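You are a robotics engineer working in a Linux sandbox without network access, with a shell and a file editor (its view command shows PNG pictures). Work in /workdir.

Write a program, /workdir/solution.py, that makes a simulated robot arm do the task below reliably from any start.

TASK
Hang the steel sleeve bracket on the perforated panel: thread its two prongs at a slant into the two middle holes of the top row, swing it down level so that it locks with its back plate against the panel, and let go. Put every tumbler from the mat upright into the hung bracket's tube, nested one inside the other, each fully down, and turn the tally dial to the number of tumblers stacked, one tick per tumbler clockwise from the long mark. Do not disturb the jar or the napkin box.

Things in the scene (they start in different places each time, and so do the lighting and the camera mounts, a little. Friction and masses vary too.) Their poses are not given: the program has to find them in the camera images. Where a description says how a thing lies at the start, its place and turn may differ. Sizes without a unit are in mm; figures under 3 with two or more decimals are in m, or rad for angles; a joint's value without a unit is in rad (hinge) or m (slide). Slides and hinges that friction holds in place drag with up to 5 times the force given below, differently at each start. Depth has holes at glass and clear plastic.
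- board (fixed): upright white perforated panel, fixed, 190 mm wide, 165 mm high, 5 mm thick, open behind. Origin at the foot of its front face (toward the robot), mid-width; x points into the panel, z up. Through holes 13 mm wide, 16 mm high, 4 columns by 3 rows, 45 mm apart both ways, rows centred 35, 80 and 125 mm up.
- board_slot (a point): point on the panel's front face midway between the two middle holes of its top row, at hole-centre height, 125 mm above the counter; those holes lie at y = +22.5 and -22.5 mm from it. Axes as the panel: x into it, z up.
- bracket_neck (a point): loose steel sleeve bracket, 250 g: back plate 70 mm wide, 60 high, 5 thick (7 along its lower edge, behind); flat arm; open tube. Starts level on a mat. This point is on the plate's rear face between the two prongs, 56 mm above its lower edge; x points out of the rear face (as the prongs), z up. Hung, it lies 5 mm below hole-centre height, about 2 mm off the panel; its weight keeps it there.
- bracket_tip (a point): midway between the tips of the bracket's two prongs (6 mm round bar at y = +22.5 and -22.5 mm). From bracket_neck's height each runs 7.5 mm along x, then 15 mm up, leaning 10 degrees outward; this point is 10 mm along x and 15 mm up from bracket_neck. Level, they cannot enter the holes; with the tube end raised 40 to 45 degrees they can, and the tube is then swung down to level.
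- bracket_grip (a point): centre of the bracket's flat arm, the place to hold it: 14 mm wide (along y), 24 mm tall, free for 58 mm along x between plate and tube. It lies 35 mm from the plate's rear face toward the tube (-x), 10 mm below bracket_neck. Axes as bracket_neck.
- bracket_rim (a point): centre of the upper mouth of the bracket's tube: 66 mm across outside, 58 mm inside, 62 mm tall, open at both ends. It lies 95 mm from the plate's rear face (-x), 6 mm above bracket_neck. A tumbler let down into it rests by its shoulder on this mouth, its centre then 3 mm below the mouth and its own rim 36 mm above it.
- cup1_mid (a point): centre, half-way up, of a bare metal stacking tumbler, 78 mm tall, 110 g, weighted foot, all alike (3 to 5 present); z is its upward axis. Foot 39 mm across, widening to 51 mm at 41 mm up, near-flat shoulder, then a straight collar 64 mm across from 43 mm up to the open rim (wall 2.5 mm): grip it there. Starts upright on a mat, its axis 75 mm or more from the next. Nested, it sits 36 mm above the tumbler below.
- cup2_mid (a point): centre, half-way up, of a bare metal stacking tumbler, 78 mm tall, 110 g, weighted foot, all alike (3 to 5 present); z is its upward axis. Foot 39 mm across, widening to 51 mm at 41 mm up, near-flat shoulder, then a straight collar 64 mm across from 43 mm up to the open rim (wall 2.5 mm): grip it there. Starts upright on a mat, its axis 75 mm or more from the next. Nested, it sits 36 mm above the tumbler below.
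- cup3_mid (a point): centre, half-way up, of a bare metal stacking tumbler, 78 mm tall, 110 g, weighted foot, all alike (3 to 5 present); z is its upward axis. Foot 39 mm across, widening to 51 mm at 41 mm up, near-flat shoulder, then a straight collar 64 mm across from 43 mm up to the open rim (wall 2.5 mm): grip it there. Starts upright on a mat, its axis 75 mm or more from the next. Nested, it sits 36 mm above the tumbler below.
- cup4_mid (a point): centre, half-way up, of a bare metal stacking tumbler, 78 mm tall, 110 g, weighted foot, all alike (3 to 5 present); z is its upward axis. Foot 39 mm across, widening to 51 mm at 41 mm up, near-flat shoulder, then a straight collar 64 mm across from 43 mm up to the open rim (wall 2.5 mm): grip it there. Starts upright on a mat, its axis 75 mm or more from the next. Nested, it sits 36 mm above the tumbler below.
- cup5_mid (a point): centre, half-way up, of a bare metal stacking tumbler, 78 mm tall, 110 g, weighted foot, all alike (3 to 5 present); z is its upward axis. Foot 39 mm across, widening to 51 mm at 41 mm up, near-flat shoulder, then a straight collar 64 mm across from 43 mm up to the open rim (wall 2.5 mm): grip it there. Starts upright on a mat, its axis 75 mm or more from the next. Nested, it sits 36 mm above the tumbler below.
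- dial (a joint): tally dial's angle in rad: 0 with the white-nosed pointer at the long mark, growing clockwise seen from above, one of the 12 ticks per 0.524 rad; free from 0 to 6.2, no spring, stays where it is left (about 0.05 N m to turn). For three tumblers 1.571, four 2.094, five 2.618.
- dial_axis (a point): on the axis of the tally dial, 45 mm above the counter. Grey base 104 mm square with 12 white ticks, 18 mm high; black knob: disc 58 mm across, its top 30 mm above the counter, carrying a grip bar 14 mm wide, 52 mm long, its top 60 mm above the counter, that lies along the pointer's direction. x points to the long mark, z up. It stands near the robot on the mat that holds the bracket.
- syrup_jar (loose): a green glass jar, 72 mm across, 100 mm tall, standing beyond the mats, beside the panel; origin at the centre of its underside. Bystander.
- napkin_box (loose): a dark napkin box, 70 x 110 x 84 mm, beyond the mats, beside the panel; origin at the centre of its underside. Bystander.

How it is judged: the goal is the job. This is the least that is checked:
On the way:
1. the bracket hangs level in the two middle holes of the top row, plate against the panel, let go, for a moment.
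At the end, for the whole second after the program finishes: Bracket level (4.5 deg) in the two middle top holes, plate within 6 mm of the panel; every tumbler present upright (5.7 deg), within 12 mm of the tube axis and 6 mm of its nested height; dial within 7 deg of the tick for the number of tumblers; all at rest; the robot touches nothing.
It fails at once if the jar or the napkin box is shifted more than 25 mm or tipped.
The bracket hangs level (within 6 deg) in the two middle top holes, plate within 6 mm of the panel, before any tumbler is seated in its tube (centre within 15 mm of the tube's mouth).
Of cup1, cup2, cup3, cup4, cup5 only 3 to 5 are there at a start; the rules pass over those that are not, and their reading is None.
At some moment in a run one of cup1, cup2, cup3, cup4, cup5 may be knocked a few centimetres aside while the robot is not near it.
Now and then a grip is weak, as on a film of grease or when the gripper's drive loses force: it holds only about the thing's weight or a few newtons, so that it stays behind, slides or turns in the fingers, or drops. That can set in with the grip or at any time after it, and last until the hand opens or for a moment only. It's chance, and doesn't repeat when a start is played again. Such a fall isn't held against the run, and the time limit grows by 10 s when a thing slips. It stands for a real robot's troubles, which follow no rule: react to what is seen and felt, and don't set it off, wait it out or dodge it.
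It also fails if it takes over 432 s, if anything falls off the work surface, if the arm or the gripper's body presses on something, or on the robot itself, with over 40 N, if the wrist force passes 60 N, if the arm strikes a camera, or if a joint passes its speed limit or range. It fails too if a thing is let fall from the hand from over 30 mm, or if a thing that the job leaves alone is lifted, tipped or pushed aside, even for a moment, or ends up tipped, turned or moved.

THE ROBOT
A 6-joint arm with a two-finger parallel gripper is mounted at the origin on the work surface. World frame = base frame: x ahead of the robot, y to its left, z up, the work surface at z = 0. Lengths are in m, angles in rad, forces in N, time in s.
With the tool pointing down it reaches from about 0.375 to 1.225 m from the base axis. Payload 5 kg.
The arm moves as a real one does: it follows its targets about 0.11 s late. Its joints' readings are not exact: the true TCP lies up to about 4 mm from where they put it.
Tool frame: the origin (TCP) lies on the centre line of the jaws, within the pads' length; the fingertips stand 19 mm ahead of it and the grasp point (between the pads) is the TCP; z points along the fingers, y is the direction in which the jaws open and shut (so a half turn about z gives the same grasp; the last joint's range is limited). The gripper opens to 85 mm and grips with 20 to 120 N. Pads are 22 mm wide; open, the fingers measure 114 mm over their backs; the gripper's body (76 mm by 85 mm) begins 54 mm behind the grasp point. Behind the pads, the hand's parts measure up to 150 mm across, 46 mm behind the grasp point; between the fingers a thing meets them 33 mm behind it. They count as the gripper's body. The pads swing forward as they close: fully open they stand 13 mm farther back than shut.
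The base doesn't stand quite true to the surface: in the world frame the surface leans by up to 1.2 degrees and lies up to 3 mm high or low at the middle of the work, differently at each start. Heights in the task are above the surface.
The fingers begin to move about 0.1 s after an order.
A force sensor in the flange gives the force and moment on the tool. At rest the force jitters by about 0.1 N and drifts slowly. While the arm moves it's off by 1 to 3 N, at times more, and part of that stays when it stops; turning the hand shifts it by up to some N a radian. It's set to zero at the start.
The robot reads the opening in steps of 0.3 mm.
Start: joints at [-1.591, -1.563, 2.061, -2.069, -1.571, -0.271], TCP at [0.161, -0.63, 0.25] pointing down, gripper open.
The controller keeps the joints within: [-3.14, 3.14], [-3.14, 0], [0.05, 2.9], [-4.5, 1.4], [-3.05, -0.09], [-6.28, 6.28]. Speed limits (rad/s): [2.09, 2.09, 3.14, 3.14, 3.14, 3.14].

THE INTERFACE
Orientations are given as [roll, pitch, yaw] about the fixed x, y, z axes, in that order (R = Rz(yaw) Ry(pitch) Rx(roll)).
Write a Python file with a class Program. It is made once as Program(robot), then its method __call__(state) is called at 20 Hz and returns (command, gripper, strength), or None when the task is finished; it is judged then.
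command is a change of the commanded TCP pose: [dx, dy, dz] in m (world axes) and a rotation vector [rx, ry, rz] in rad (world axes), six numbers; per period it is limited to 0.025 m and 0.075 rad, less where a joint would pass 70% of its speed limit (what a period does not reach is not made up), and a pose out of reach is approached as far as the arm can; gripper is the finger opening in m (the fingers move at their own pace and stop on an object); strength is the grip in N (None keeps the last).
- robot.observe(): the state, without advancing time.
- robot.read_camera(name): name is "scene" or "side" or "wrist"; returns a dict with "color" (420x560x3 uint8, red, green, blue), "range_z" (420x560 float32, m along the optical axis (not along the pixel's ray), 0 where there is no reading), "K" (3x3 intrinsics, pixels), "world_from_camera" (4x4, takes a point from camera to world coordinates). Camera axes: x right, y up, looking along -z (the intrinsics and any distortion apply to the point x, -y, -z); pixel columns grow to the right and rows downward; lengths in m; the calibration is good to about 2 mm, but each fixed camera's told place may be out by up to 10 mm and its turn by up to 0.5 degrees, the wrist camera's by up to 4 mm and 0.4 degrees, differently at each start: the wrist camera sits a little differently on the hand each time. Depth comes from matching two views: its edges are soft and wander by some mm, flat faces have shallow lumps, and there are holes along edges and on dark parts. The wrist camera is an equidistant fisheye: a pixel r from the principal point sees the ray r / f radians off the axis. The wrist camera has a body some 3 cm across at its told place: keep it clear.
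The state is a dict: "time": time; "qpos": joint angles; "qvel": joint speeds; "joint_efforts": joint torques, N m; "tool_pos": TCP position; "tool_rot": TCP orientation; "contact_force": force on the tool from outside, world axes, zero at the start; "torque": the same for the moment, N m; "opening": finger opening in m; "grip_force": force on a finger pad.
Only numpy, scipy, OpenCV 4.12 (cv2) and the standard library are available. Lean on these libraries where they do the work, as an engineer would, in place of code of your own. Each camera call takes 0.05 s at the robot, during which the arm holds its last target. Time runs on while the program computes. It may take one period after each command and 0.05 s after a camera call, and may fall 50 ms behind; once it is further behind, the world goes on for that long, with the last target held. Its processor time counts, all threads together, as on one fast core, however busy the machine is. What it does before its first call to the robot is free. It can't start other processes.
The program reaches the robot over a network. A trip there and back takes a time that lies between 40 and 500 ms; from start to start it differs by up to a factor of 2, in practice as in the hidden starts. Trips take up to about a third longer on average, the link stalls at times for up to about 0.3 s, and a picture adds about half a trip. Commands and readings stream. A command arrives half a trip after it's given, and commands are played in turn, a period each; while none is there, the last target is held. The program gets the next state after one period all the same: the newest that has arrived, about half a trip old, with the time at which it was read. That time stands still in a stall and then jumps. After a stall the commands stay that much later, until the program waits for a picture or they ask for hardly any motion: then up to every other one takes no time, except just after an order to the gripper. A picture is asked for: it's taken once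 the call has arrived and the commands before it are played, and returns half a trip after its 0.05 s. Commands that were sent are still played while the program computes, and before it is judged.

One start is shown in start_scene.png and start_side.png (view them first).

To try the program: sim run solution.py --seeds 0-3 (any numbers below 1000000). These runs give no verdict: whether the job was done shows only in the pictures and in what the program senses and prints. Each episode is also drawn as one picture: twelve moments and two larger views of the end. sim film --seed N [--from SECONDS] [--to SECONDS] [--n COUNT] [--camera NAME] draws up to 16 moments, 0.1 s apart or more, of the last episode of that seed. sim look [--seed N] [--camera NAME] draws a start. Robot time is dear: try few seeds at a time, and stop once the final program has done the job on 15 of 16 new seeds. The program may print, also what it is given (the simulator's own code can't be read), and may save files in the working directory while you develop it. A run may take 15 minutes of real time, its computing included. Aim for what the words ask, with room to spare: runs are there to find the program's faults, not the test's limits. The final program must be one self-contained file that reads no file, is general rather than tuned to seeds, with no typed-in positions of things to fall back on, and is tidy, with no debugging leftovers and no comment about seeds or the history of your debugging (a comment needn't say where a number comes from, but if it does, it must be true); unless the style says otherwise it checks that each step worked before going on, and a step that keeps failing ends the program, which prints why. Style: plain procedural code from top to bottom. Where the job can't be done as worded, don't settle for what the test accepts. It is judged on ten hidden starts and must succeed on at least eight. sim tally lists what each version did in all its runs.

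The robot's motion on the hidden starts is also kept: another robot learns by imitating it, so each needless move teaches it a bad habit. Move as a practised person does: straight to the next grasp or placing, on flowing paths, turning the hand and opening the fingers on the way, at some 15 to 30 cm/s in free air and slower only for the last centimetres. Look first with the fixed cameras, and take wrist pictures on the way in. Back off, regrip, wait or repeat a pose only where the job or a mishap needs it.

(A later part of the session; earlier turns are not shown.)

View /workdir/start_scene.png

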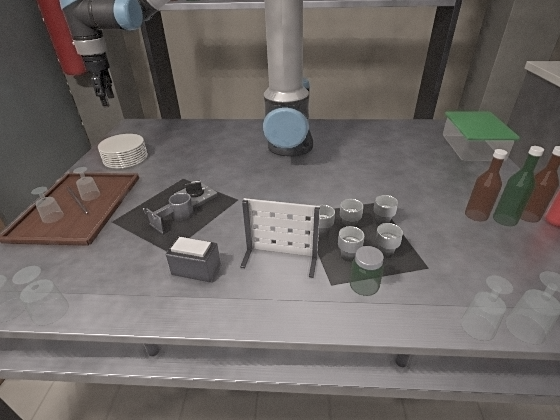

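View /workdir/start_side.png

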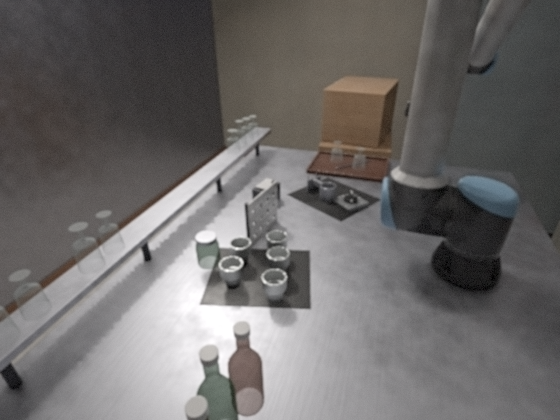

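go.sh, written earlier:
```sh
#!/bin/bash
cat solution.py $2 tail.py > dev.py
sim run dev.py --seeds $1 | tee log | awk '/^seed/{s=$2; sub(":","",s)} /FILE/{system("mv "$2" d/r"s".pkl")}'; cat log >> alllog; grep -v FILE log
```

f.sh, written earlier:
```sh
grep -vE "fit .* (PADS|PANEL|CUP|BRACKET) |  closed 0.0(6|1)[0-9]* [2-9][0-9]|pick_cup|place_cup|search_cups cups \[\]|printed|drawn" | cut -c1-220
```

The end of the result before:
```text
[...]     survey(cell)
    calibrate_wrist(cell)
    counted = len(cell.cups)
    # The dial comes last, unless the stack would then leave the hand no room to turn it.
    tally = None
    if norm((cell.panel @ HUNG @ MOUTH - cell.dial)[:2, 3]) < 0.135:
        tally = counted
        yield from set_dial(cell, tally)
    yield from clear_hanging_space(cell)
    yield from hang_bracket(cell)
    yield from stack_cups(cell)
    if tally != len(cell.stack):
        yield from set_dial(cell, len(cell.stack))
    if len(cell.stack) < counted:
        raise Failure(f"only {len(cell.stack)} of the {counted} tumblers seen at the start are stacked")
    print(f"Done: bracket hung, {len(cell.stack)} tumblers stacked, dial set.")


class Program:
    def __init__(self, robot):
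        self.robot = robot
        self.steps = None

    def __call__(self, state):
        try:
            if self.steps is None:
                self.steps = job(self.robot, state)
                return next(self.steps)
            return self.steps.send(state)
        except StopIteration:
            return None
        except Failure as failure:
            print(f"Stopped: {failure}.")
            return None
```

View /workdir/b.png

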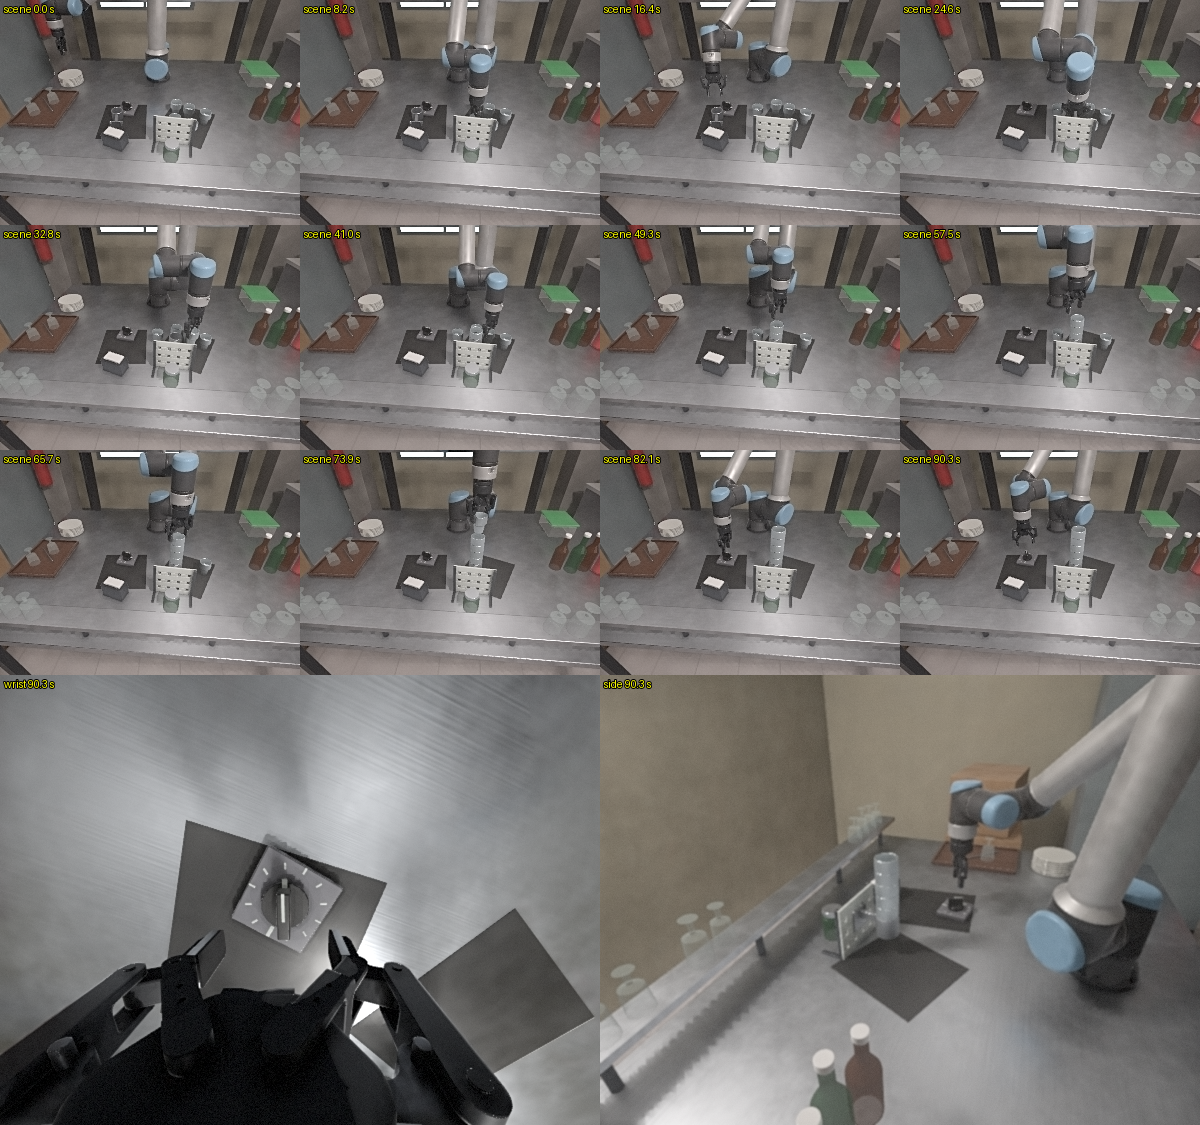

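```bash
cd /workdir; cat solution.py | sed -n 1,640p
```

```bash
cd /workdir; cat solution.py | sed -n 641,1300p
```

```bash
cd /workdir; cat go.sh f.sh tail.py ed.py; sim tally | tail -30
```

```text
"""Hang the sleeve bracket, nest the tumblers in its tube and set the tally dial.

The fixed cameras give a rough layout. Wrist pictures, taken on the way in, are
matched to models of the things (depth for surfaces, colour for edges) to get
exact poses. Steps that move the arm are generators yielding one command a period.

Poses are 4x4 matrices. Model dimensions are in mm, everything else in m and rad.
Model origins: panel at board_slot, bracket at bracket_neck, tumbler at the centre
of its rim, dial on its axis at counter height.
"""
from types import SimpleNamespace

import cv2
import numpy as np
from numpy.linalg import inv, norm
from scipy import ndimage
from scipy.optimize import least_squares, minimize
from scipy.spatial.distance import cdist
from scipy.spatial.transform import Rotation

MM = 0.001
DEG = np.pi / 180
PERIOD = 0.05
TRIES = 5

FAST, NEAR, SLOW = 0.27, 0.15, 0.04      # m/s: free air, close to things, last centimetres
CREEP = 0.006                            # m/s: slow enough to stop on contact despite the link's delay
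TURN_RATE = 1.1                          # rad/s
EASING = np.hanning(11)[1:-1] / 5        # filter that rounds starts, stops and corners
MARGIN = 0.02                            # kept from obstacles while travelling
BASE_KEEP_OUT = 0.45                     # paths bend round the base at this radius

SLOT_HEIGHT = 0.125
NECK_HEIGHT = 0.056
CUP_HEIGHT = 0.078
NEST_STEP = 0.036
TICK = np.pi / 6
ARM_WIDTH, CUP_WIDTH, BAR_WIDTH = 0.014, 0.064, 0.014

BRACKET_OPENING, CUP_OPENING, DIAL_OPENING = 0.055, 0.078, 0.045
BRACKET_STRENGTH, CUP_STRENGTH, DIAL_STRENGTH = 45, 28, 22

# Tilt (degrees) and place of the neck (x, z in mm from the slot) that keep the prongs clearest
# of the holes' edges while they are threaded and swung level, and the hand's speed (mm/s).
THREADING = [(45, -24, -3.3, 150), (45, -17, -2.3, 30), (45, -14, -1.4, 20), (45, -11, -0.3, 20),
             (45, -8, 1.7, 20), (45, -5.6, 2.8, 15), (35, -4.5, 1.5, 30), (25, -3.6, 0.0, 35),
             (15, -2.6, -1.5, 35), (7, -1.7, -3.0, 35), (2, -1.3, -3.9, 30)]


class Failure(Exception):
    """A step keeps failing; the message says which."""


# ---------------------------------------------------------------- poses

def pose(position=(0, 0, 0), roll=0.0, pitch=0.0, yaw=0.0):
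    T = np.eye(4)
    T[:3, :3] = Rotation.from_euler("xyz", [roll, pitch, yaw]).as_matrix()
    T[:3, 3] = position
    return T


def twist(x):
    """Pose from a translation followed by a rotation vector."""
    T = np.eye(4)
    T[:3, :3] = cv2.Rodrigues(np.array(x[3:6], float))[0]
    T[:3, 3] = x[:3]
    return T


def apply(T, points):
    return np.asarray(points) @ T[:3, :3].T + T[:3, 3]


def step_between(A, B):
    """Translation and rotation vector, in world axes, that take pose A to pose B."""
    turn = Rotation.from_matrix(B[:3, :3] @ A[:3, :3].T).as_rotvec()
    return np.r_[B[:3, 3] - A[:3, 3], turn]


def stepped(T, step):
    out = twist(step)
    out[:3, :3] = out[:3, :3] @ T[:3, :3]
    out[:3, 3] += T[:3, 3]
    return out


def raised(T, height):
    return pose([0, 0, height]) @ T


def backed(hand, distance):
    return hand @ pose([0, 0, -distance])


def heading(T):
    return np.arctan2(T[1, 0], T[0, 0])


def tilt(A, B):
    """Angle between the z axes of two poses."""
    return np.arccos(np.clip(A[:3, 2] @ B[:3, 2], -1, 1))


def wrap(angle):
    return (angle + np.pi) % (2 * np.pi) - np.pi


# The hand leans toward the tube so that it clears the panel when the bracket is tilted.
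BRACKET_GRASP = pose([-0.034, 0, -0.010], np.pi, -25 * DEG)
CUP_GRIP_DEPTH = 0.016
HOVER = 0.066                            # above its seat, a tumbler's foot is well clear of the stack
DIAL_GRASP = pose([0, 0, 0.054], np.pi)
HUNG = pose([-0.002, 0, -0.005])
MOUTH = pose([-0.095, 0, 0.006])


# ---------------------------------------------------------------- models

def box(p, low, high):
    """Signed distance from points to a box."""
    d = np.maximum(np.array(low) * MM - p, p - np.array(high) * MM)
    return norm(np.maximum(d, 0), axis=1) + np.minimum(d.max(1), 0)


def segment(p, a, b):
    """Distance from points to a line segment."""
    a, b = np.array(a) * MM, np.array(b) * MM
    along = np.clip((p - a) @ (b - a) / ((b - a) @ (b - a)), 0, 1)
    return norm(p - a - along[:, None] * (b - a), axis=1)


def mirrored(p):
    return np.c_[p[:, 0], abs(p[:, 1]), p[:, 2]]


def pads_surface(p, eye):
    return box(mirrored(p), (-11, 42.7, -60), (11, 50, 60))


def panel_surface(p, eye):
    """Thickened, so that points of the front face cannot settle on the back face."""
    return box(p, (0, -95, -125), (40, 95, 40))


def bracket_surface(p, eye):
    p = mirrored(p)
    about_tube = np.c_[np.hypot(p[:, 0] + 0.095, p[:, 1]), p[:, 2]]
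    return np.min([box(p, (-5, -35, -56), (0, 35, 4)),
                   box(p, (-64, -7, -22), (-5, 7, 2)),
                   box(about_tube, (29, -56), (33, 6)),
                   segment(p, (0, 22.5, 0), (7.5, 22.5, 0)) - 3 * MM,
                   segment(p, (7.5, 22.5, 0), (10.1, 22.5, 14.8)) - 3 * MM], axis=0)


CUP_OUTSIDE = [(29.5, 0), (32, 0), (32, -35), (25.5, -37), (19.5, -78), (0, -78)]
CUP_INSIDE = [(32, 0), (29.5, 0), (29.5, -34.5), (23, -36.5), (17.5, -72), (0, -72)]


def cup_surface(p, eye):
    """Distance to that side of the tumbler's wall which faces the eye."""
    section = np.c_[norm(p[:, :2], axis=1), p[:, 2]]
    ray = eye - p
    to_mouth = np.clip(-p[:, 2:] / np.maximum(ray[:, 2:], 1e-6), 0, 1)
    through_mouth = norm((p + ray * to_mouth)[:, :2], axis=1) < 0.031
    inside, outside = (np.min([segment(section, a, b) for a, b in zip(side, side[1:])], axis=0)
                       for side in (CUP_INSIDE, CUP_OUTSIDE))
    return np.where(through_mouth & (eye[2] > 0), inside, outside)


def outline(*chains, spacing=2.0):
    """Points along polylines, each with the direction of its line."""
    rows = []
    for chain in chains:
        chain = np.array(chain, float)
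        for a, b in zip(chain, chain[1:]):
            count = max(1, round(norm(b - a) / spacing))
            rows += [np.r_[(a + (b - a) * (i + 0.5) / count) * MM, (b - a) / norm(b - a)]
                     for i in range(count)]
    return np.array(rows)


def circle(radius, z=0.0, x=0.0, count=32):
    angle = np.linspace(0, 2 * np.pi, count + 1)
    return np.c_[x + radius * np.cos(angle), radius * np.sin(angle), np.full(count + 1, z)]


def rectangle(half_x, y0, y1, z):
    return [(-half_x, y0, z), (half_x, y0, z), (half_x, y1, z), (-half_x, y1, z), (-half_x, y0, z)]


PADS = SimpleNamespace(size=0.06, surface=pads_surface, edges=outline(
    *[[(8, side * 42.7, 4.4), (-8, side * 42.7, 4.4)] for side in (-1, 1)],
    *[[(-11, side * 42.7, 1), (-11, side * 42.7, -12)] for side in (-1, 1)], spacing=1))
PANEL = SimpleNamespace(size=0.16, surface=panel_surface, edges=outline(
    [(0, -95, -100), (0, -95, 40), (0, 95, 40), (0, 95, -100)], [(5, -78, 40), (5, 78, 40)],
    *[[(0, y - 6.5, z - 8), (0, y - 6.5, z + 8), (0, y + 6.5, z + 8), (0, y + 6.5, z - 8),
       (0, y - 6.5, z - 8)] for y in (-67.5, -22.5, 22.5, 67.5) for z in (0, -45)], spacing=3))
BRACKET = SimpleNamespace(size=0.16, surface=bracket_surface, edges=outline(
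    [(-60, 7, 2), (-5, 7, 2)], [(-60, -7, 2), (-5, -7, 2)],
    [(-5, 8, 4), (-5, 35, 4), (0, 35, 4), (0, -35, 4), (-5, -35, 4), (-5, -8, 4)],
    circle(33, 6, -95), circle(29, 6, -95)))
CUP = SimpleNamespace(size=0.10, surface=cup_surface, edges=outline(circle(32), circle(29.5), spacing=3))

# Sparse points for clearance checks: tops of obstacles, undersides of loads.
CUP_TOP = circle(32) * MM
PANEL_TOP = outline([(0, -95, 40), (0, 95, 40), (20, 95, 40)], [(0, -95, 40), (20, -95, 40)],
                    spacing=8)[:, :3]
DIAL_TOP = np.vstack([circle(26, 60, count=16) * MM, [0, 0, 0.06]])
BRACKET_TOP = np.vstack([BRACKET.edges[::3, :3], [[0.013, 0.0225, 0.018], [0.013, -0.0225, 0.018]]])
BRACKET_BOTTOM = BRACKET_TOP[::2] * [1, 1, 0] - [0, 0, NECK_HEIGHT]
CUP_BOTTOM = np.vstack([circle(32, -35, count=12), circle(20, -78, count=8)]) * MM
NO_LOAD = np.zeros((0, 3))


def hand_points(opening):
    """Outline of fingers, linkage, body, camera and wrist, in the tool frame."""
    half = opening / 2 / MM
    finger = outline(rectangle(11, half, half + 15, 19 - 10 * (opening / 0.085) ** 2),
                     rectangle(15, half, half + 20, -28), spacing=10)[:, :3]
    linkage = outline(rectangle(20, 0, half + 33, -42), spacing=20)[:, :3]
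    body = outline(rectangle(38, -43, 43, -54), spacing=20)[:, :3]
    camera = (circle(24, -102, 68, count=8) + [0, 18, 0]) * MM
    wrist = circle(50, -140, count=12) * MM
    side = np.vstack([finger, linkage])
    return np.vstack([side, side * [1, -1, 1], body, camera, wrist])


def wrist_joints(hand):
    """Centres of the arm's second and first wrist joints, and the first one's axis."""
    second = hand[:3, 3] - 0.27 * hand[:3, 2]
    azimuth = np.arctan2(second[1], second[0]) - np.arcsin(min(0.174 / norm(second[:2]), 1))
    axis = np.array([-np.sin(azimuth), np.cos(azimuth), 0])
    link = np.cross(axis, hand[:3, 2])
    return second, second + 0.12 * link / norm(link), axis


def arm_points(hand):
    """Underside of the wrist joints and of the forearm's end, in the world."""
    second, first, axis = wrist_joints(hand)
    centres = np.array([second, (second + first) / 2] + [first - side * axis for side in (0, 0.08, 0.16)])
    return (centres[:, None] + circle(45, -55, count=8) * MM).reshape(-1, 3)


def reachable(hand):
    """Whether the wrist stays clear of the arm's own base and shoulder."""
    _, first, axis = wrist_joints(hand)
    outward = np.cross(first, axis)[2]
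    return outward > 0.1 and np.hypot(outward, first[2] - 0.18) > 0.2


# ---------------------------------------------------------------- pictures

def make_view(shot, camera, fisheye, depth_scale=1.0):
    """World points of a picture, without the pixels smeared across depth steps."""
    K, depth = shot["K"], shot["range_z"] * np.float32(depth_scale)
    rows, cols = np.indices(depth.shape)
    kernel = np.ones((3, 3), np.uint8)
    filled = np.where(depth > 0, depth, np.float32(9))
    nearest = cv2.erode(filled, kernel)
    solid = (depth > 0) & (cv2.dilate(depth, kernel) - nearest < 0.04 * depth)
    x, y, z = (cols[solid] - K[0, 2]) / K[0, 0], (rows[solid] - K[1, 2]) / K[1, 1], depth[solid]
    if fisheye:
        angle = np.hypot(x, y) + 1e-9
        x, y = x * np.tan(angle) / angle, y * np.tan(angle) / angle
    gray = cv2.GaussianBlur(shot["color"].mean(2, dtype=np.float32), (0, 0), 0.7)
    return SimpleNamespace(camera=camera, K=K, gray=gray, nearest=cv2.erode(nearest, kernel),
                           points=apply(camera, np.c_[x * z, -y * z, -z]))


def project(view, points):
    """Pixels and depths of world points in a wrist view."""
    c = (points - view.camera[:3, 3]) @ view.camera[:3, :3]
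    radius = np.hypot(c[..., 0], c[..., 1]) + 1e-12
    gain = np.arctan2(radius, -c[..., 2]) / radius
    return np.stack([view.K[0, 2] + view.K[0, 0] * gain * c[..., 0],
                     view.K[1, 2] - view.K[1, 1] * gain * c[..., 1]], -1), -c[..., 2]


def sample(image, pixels):
    return ndimage.map_coordinates(image, [pixels[..., 1], pixels[..., 0]], order=1, mode="nearest")


def in_frame(view, pixels):
    return ((pixels > 4) & (pixels < np.array(view.gray.shape[::-1]) - 5)).all(-1)


def fit_counter(points):
    """Frame on the counter, with x and y as the world's."""
    p = points[::7]
    p = p[(abs(p[:, 2]) < 0.04) & (p[:, 0] > 0.15) & (p[:, 0] < 0.85) & (abs(p[:, 1]) < 0.55)]
    if len(p) < 200:
        raise Failure("the counter is not in view")
    design, close = np.c_[p[:, :2], np.ones(len(p))], np.ones(len(p), bool)
    for gate in (0.02, 0.01, 0.005, 0.003, 0.003):
        plane = np.linalg.lstsq(design[close], p[close, 2], rcond=None)[0]
        close = abs(p[:, 2] - design @ plane) < gate
    return pose([0, 0, plane[2]], np.arctan(plane[1]), -np.arctan(plane[0]))


def match_edges(view, T, edges, reach):
    """For each visible model edge point, the picture's edge within `reach` pixels of it."""
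    pixels, depth = project(view, apply(T, edges[:, :3]))
    along = project(view, apply(T, edges[:, :3] + MM * edges[:, 3:]))[0] - pixels
    along /= norm(along, axis=1, keepdims=True) + 1e-9
    across = along[:, ::-1] * [1, -1]
    offsets = np.arange(-reach - 1, reach + 1.01, 0.25)
    scan = pixels[:, None] + offsets[:, None] * across[:, None]
    profile = np.mean([sample(view.gray, scan + k * along[:, None]) for k in (-1, 0, 1)], axis=0)
    slope, offsets = abs(profile[:, 4:] - profile[:, :-4]), offsets[3:-3]
    peaks = slope[:, 1:-1] * (slope[:, 1:-1] >= np.maximum(slope[:, 2:], slope[:, :-2]))
    best = (np.sqrt(peaks) * np.exp(-0.5 * (offsets / reach) ** 2)).argmax(1)
    contrast = peaks[np.arange(len(best)), best]
    seen = (contrast > 2.5) & in_frame(view, pixels) & (sample(view.nearest, pixels) > depth - 0.02)
    found = pixels + offsets[best, None] * across
    return edges[seen, :3], found[seen], across[seen], np.minimum(contrast[seen] / 8, 1)


def fit_model(view, model, guess, shift, turn, gates=(0.008, 0.003), reaches=(4, 2.5), stretch=1e-5):
    """Refine a pose: first on depth, within narrowing gates, then on colour edges as well.

    `shift`, `turn` and `stretch` say how far place, attitude (model axes) and the depth scale
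    may be off. The result has the pose, the depth scale, the count of points on the surface
    and the share of the model's edges that were found in their place.
    """
    eye = view.camera[:3, 3]
    nearby = view.points[norm(view.points - guess[:3, 3], axis=1) < model.size]
    thinning = max(1, len(nearby) // 6000)
    nearby = nearby[::thinning]
    spread = np.r_[np.broadcast_to(shift, 3), np.broadcast_to(turn, 3), stretch]

    def distance(x, points):
        to_model = inv(guess @ twist(x))
        return model.surface(apply(to_model, eye + (points - eye) * (1 + x[6])), apply(to_model, eye))

    def residuals(scaled, points, gate, matches, reach):
        x = scaled * spread
        errors = distance(x, points) * 3 / gate
        if reach:
            spots, found, across, weight = matches
            off = ((project(view, apply(guess @ twist(x), spots))[0] - found) * across).sum(1)
            errors = np.r_[errors, off * weight * 5 / reach]
        return np.r_[np.sign(errors) * np.sqrt(np.log1p(errors ** 2)), 3 * scaled]

    x = np.zeros(7)
    for gate, reach in [(g, 0) for g in gates] + [(gates[-1], r) for r in reaches]:
        points = nearby[abs(distance(x, nearby)) < gate]
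        matches = match_edges(view, guess @ twist(x), model.edges, reach) if reach else None
        x = spread * least_squares(residuals, x / spread + 1e-2, method="lm", max_nfev=80, xtol=1e-3,
                                   ftol=1e-3, args=(points[::max(1, len(points) // 300)], gate,
                                                    matches, reach)).x
    support = thinning * int((abs(distance(x, nearby)) < 1.5 * MM).sum())
    spots, found, across, _ = match_edges(view, guess @ twist(x), model.edges, 2.5)
    off = ((project(view, apply(guess @ twist(x), spots))[0] - found) * across).sum(1)
    return SimpleNamespace(pose=guess @ twist(x), scale=1 + x[6], support=support,
                           edge_share=(abs(off) < 1).sum() / len(model.edges))


def see_held(view, model, held, slides, turns):
    """Pose in the hand of a thing grasped as `held`, or None. It may have slid or turned since."""
    def explained(fit):
        return fit.support / max(len(view.points), 1)

    def fit_from(guess, gates, reaches):
        jaw_axis = abs((inv(view.hand) @ guess)[1, :3])
        return fit_model(view, model, guess, 0.008, 0.005 + 0.15 * jaw_axis, gates, reaches)

    fit = fit_from(view.hand @ held, (0.008, 0.003), (4, 2.5))
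    if explained(fit) < 0.8:
        rough = [fit_from(raised(view.hand @ pose(pitch=turn * DEG) @ held, -slide * MM), (0.015, 0.006, 0.003), ())
                 for slide in slides for turn in turns]
        fit = fit_from(max(rough, key=explained).pose, (0.003,), (4, 2.5))
    return inv(view.hand) @ fit.pose if fit.support > 1000 and explained(fit) > 0.6 else None


def calibrate_wrist(cell):
    """Correct the wrist camera's told mount so that the open pads appear where they are."""
    shot = cell.robot.read_camera("wrist")
    told = inv(cell.hand) @ shot["world_from_camera"]
    view = make_view(shot, told, fisheye=True)
    view.points = view.points[(view.points[:, 2] > -0.026) & (view.points[:, 2] < -0.003)]
    pads = fit_model(view, PADS, np.eye(4), 0.005, 1e-5, (0.006, 0.002), (6, 4, 2.5), stretch=0.003)
    if pads.support < 200:
        raise Failure("the wrist camera does not see the fingers")
    cell.told_mount, cell.mount = told, inv(pads.pose) @ told


def look(cell):
    """Take a wrist picture; its points leave out the counter."""
    yield from hold(cell, 2)
    shot = cell.robot.read_camera("wrist")
    cell.state = cell.robot.observe()
    hand = shot["world_from_camera"] @ inv(cell.told_mount)
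    view = make_view(shot, hand @ cell.mount, True, cell.depth_scale)
    view.hand, view.counter = hand, fit_counter(view.points)
    view.points = view.points[apply(inv(view.counter), view.points)[:, 2] > 0.008]
    cell.counter = view.counter
    return view


def look_past_hand(cell):
    """Take a wrist picture; its points leave out the counter and the hand."""
    view = yield from look(cell)
    x, y, z = apply(inv(view.hand), view.points).T
    view.points = view.points[(z > 0.02) | (abs(x) > 0.05) | (abs(y) > 0.09)]
    return view


# ---------------------------------------------------------------- layout seen from above

CELL = 0.004
MAP_CORNER = np.array([0.16, -0.6])
MAP_SHAPE = (185, 300)


def layer(points, low, high):
    """Map of the counter: 1 where there are points between two heights."""
    cells = np.round((points[(points[:, 2] > low) & (points[:, 2] < high), :2] - MAP_CORNER) / CELL)
    cells = cells[((cells >= 0) & (cells < MAP_SHAPE)).all(1)].astype(int)
    image = np.zeros(MAP_SHAPE, np.float32)
    image[cells[:, 0], cells[:, 1]] = 1
    return image


def cover(image, region, size=0.044, yaw=0.0):
    """For every cell, the share of a region centred on it that is set in the map."""
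    n = round(size / CELL)
    i, j = np.mgrid[-n:n + 1, -n:n + 1] * CELL / MM
    kernel = region(i * np.cos(yaw) + j * np.sin(yaw), j * np.cos(yaw) - i * np.sin(yaw))
    return cv2.filter2D(image, -1, np.float32(kernel / kernel.sum()), borderType=cv2.BORDER_CONSTANT)


def annulus(inner, outer):
    return lambda x, y: (np.hypot(x, y) >= inner) & (np.hypot(x, y) < outer)


def peak(scores):
    """Highest score of a map and its place on the counter."""
    index = np.unravel_index(scores.argmax(), scores.shape)
    return scores[index], MAP_CORNER + CELL * np.array(index)


def find_panel(points):
    labels, count = ndimage.label(layer(points[points[:, 0] < 0.85], 0.12, 0.175), np.ones((3, 3)))
    if not count:
        raise Failure("the panel is not in view")
    cells = MAP_CORNER + CELL * np.argwhere(labels == np.bincount(labels[labels > 0]).argmax())
    centre = cells.mean(0)
    normal = np.linalg.svd(cells - centre, full_matrices=False)[2][1]
    normal *= np.sign(normal @ centre)
    return pose([*centre, SLOT_HEIGHT], yaw=np.arctan2(normal[1], normal[0]))


def find_bracket(points):
    """Score and pose of the best match for a bracket that stands level on the counter."""
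    def arm_and_plate(x, y):
        return (abs(y) < 7) & (abs(x - 62) < 28) | (abs(y) < 35) & (abs(x - 94) < 5)

    def beside_arm(x, y):
        return (abs(abs(y) - 26) < 10) & (abs(x - 60) < 20)

    tops = layer(points, 0.045, 0.067)
    tube = cover(tops, annulus(27, 35)) - 3 * cover(layer(points, 0.07, 0.18), annulus(0, 36))
    matches = [(*peak(tube + cover(tops, arm_and_plate, 0.108, yaw) - cover(tops, beside_arm, 0.108, yaw)), yaw)
               for yaw in np.arange(-180, 180, 10) * DEG]
    score, centre, yaw = max(matches, key=lambda match: match[0])
    return score, pose([*centre, NECK_HEIGHT], yaw=yaw) @ pose([0.095, 0, 0])


def find_dial(points):
    tops = layer(points, 0.045, 0.067)
    scores = (cover(layer(points, 0.012, 0.035), annulus(0, 52), 0.056) + cover(tops, annulus(0, 20))
              - 2 * cover(tops, annulus(32, 52), 0.056) - 3 * cover(layer(points, 0.07, 0.18), annulus(0, 36)))
    return pose([*peak(scores)[1], 0])


def find_rims(*clouds):
    """Poses of the upright tumblers: in any of the clouds, empty rings with nothing above."""
    def ring_scores(points):
        rims = layer(points, 0.06, 0.086)
        return (cover(rims, annulus(26, 34)) - cover(rims, annulus(0, 18)) - cover(rims, annulus(39, 44))
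                - 2 * cover(layer(points, 0.09, 0.18), annulus(0, 36)))

    scores, found = np.max([ring_scores(points) for points in clouds], axis=0), []
    while scores.max() > 0.27:
        centre = peak(scores)[1]
        found.append(pose([*centre, CUP_HEIGHT]))
        row, col = np.round((centre - MAP_CORNER) / CELL).astype(int)
        cv2.circle(scores, (int(col), int(row)), 14, 0, -1)
    return found


def fixed_points(cell):
    """The scene camera's points, both fixed cameras' points, and the counter frame they are in."""
    clouds, frames = [], []
    for name in ("scene", "side"):
        shot = cell.robot.read_camera(name)
        points = make_view(shot, shot["world_from_camera"], fisheye=False).points
        frames.append(fit_counter(points))
        points = apply(inv(frames[-1]), points)
        clouds.append(points[(points[:, 2] > 0.012) & (points[:, 2] < 0.28) & (abs(points[:, 1]) < 0.7)
                             & (points[:, 0] > 0.15) & (points[:, 0] < 0.95)
                             & (norm(points[:, :2], axis=1) > 0.33)])
    scene, side = (cv2.GaussianBlur(layer(p[p[:, 0] < 0.85], 0.05, 0.18), (0, 0), 1) for p in clouds)
    overlap = cv2.matchTemplate(scene, side[7:-7, 7:-7], cv2.TM_CCORR)
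    half_gap = np.r_[np.array(np.unravel_index(overlap.argmax(), overlap.shape)) - 7, 0] * CELL / 2
    scene, side = clouds[0] - half_gap, clouds[1] + half_gap
    return scene, np.vstack([scene, side]), stepped(frames[0], step_between(*frames) / 2)


def away_from(points, others, distance):
    """The points that are farther than `distance`, seen from above, from all the others."""
    if not len(points) or not len(others):
        return points
    return points[cdist(points[:, :2], np.asarray(others)[:, :2]).min(1) > distance]


def highest(points, cell_size, least):
    """The top point of each column that holds at least `least` points."""
    points = points[np.argsort(-points[:, 2])]
    columns = np.floor(points[:, :2] / cell_size).astype(int) @ [10000, 1]
    _, first, counts = np.unique(columns, return_index=True, return_counts=True)
    return points[first[counts >= least]]


def lumps(points, known, gap):
    """Groups of points, in the counter's frame, large enough for a thing and `gap` from known ones."""
    points = away_from(highest(points[(points[:, 2] > 0.03) & (points[:, 2] < 0.125)], 0.008, 2), known, gap)
    labels, count = ndimage.label(cv2.dilate(layer(points, 0, 1), np.ones((3, 3))))
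    cells = np.clip(np.round((points[:, :2] - MAP_CORNER) / CELL).astype(int), 0, np.array(MAP_SHAPE) - 1)
    groups = [points[labels[cells[:, 0], cells[:, 1]] == label] for label in range(1, count + 1)]
    return [group for group in groups if len(group) >= 20 and group[:, :2].std(0).min() > 0.008]


def obstacles(cell, without=None):
    """Tops of everything on the counter but the tumbler or bracket `without`."""
    parts = [cell.fixtures, apply(cell.panel, PANEL_TOP), apply(cell.dial, DIAL_TOP)]
    parts += [apply(cup, CUP_TOP) for cup in cell.cups + cell.stack if cup is not without]
    if cell.bracket is not None and cell.bracket is not without:
        parts.append(apply(cell.bracket, BRACKET_TOP))
    return np.vstack(parts)


def search_counter(cell):
    """The fixed cameras' points, their lumps that no known thing explains, and their frame."""
    _, points, counter = fixed_points(cell)
    points = points[(points[:, 0] < 0.87) & (abs(points[:, 1]) < 0.56)]
    hand = apply(cell.hand, hand_points(cell.opening))
    known = np.vstack([obstacles(cell), hand[hand[:, 2] < 0.14]])
    return points, lumps(points, apply(inv(counter), known), 0.025), counter


def survey(cell):
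    """Rough poses of everything, and the tops of the things that stay where they are."""
    scene, points, cell.counter = fixed_points(cell)
    panel, dial, cups = find_panel(points), find_dial(points), find_rims(scene, points)
    score, bracket = find_bracket(points)
    if score < 0.6:
        raise Failure("the bracket is not in view")
    known = np.vstack([apply(bracket, BRACKET_TOP), apply(panel, PANEL_TOP), apply(dial, DIAL_TOP)]
                      + [apply(cup, CUP_TOP) for cup in cups])
    # A tumbler half hidden by the panel shows no ring, only a lump of its height and width.
    for lump in lumps(points, known, 0.02):
        low, high = np.percentile(lump, [3, 97], axis=0)
        if 0.062 < high[2] < 0.086 and (high - low).max() < 0.085:
            cups.append(pose([*lump[:, :2].mean(0), CUP_HEIGHT]))
    tops = away_from(highest(points[points[:, 2] > 0.04], 0.012, 4), known, 0.03)
    tops = away_from(tops, [cup[:3, 3] for cup in cups], 0.055)
    # Only the caps of glass bottles show in depth, so their bodies are added round them.
    caps = highest(tops[tops[:, 2] > 0.19], 0.03, 1)
    bottles = (caps[:, None] + circle(0.025, count=8)).reshape(-1, 3)
    cell.fixtures = apply(cell.counter, np.vstack([tops, bottles]))
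    cell.panel, cell.bracket, cell.dial = cell.counter @ panel, cell.counter @ bracket, cell.counter @ dial
    cell.cups = [cell.counter @ cup for cup in cups]


# ---------------------------------------------------------------- motion

def send(cell, step):
    cell.hand = stepped(cell.hand, step)
    cell.state = yield step, cell.opening, cell.strength


def hold(cell, periods):
    for _ in range(periods):
        yield from send(cell, np.zeros(6))


def catch_up(cell, distance):
    """Hold until the readings, which come late, show the hand this close to its target."""
    for _ in range(30):
        if norm(cell.state["tool_pos"] - cell.hand[:3, 3]) < distance:
            return
        yield from hold(cell, 1)


def glide(cell, way, stop=None):
    """Flow through (pose, speed) waypoints with rounded corners. False if `stop` ended it."""
    poses = [cell.hand] + [T for T, _ in way]
    steps = [step_between(A, B) for A, B in zip(poses, poses[1:])]
    times = np.cumsum([0] + [max(norm(step[:3]) / speed, norm(step[3:]) / TURN_RATE, 1e-4)
                             for step, (_, speed) in zip(steps, way)])
    rows = []
    for at in np.interp(np.arange(0, times[-1] + PERIOD, PERIOD), times, np.arange(len(times))):
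        leg = min(int(at), len(steps) - 1)
        rows.append(stepped(poses[leg], steps[leg] * (at - leg))[:3])
    rows = ndimage.convolve1d(np.pad(rows, ((4, 4), (0, 0), (0, 0)), "edge"), EASING, axis=0, mode="nearest")
    for row in rows[1:]:
        u, _, vt = np.linalg.svd(row[:, :3])
        target = np.eye(4)
        target[:3, :3], target[:3, 3] = u @ vt, row[:, 3]
        step = step_between(cell.hand, target)
        yield from send(cell, step)
        if stop and stop():
            if norm(step[:3]) > 1.1 * NEAR * PERIOD:
                for share in (0.7, 0.4, 0.15):
                    yield from send(cell, step * share)
            return False
    return True


def pushed(cell, limit, periods=10):
    """A test for `glide`: has the force on the hand changed by `limit` within the last periods?

    The window keeps out the slow shift of the sensor's zero as the hand turns.
    """
    forces = []

    def test():
        forces.append(np.array(cell.state["contact_force"]))
        return norm(forces[-1] - np.array(forces[-periods:]), axis=1).max() > limit

    return test


def holds(cell, width):
    return abs(cell.state["opening"] - width) < 0.006


def grips_firmly(cell):
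```

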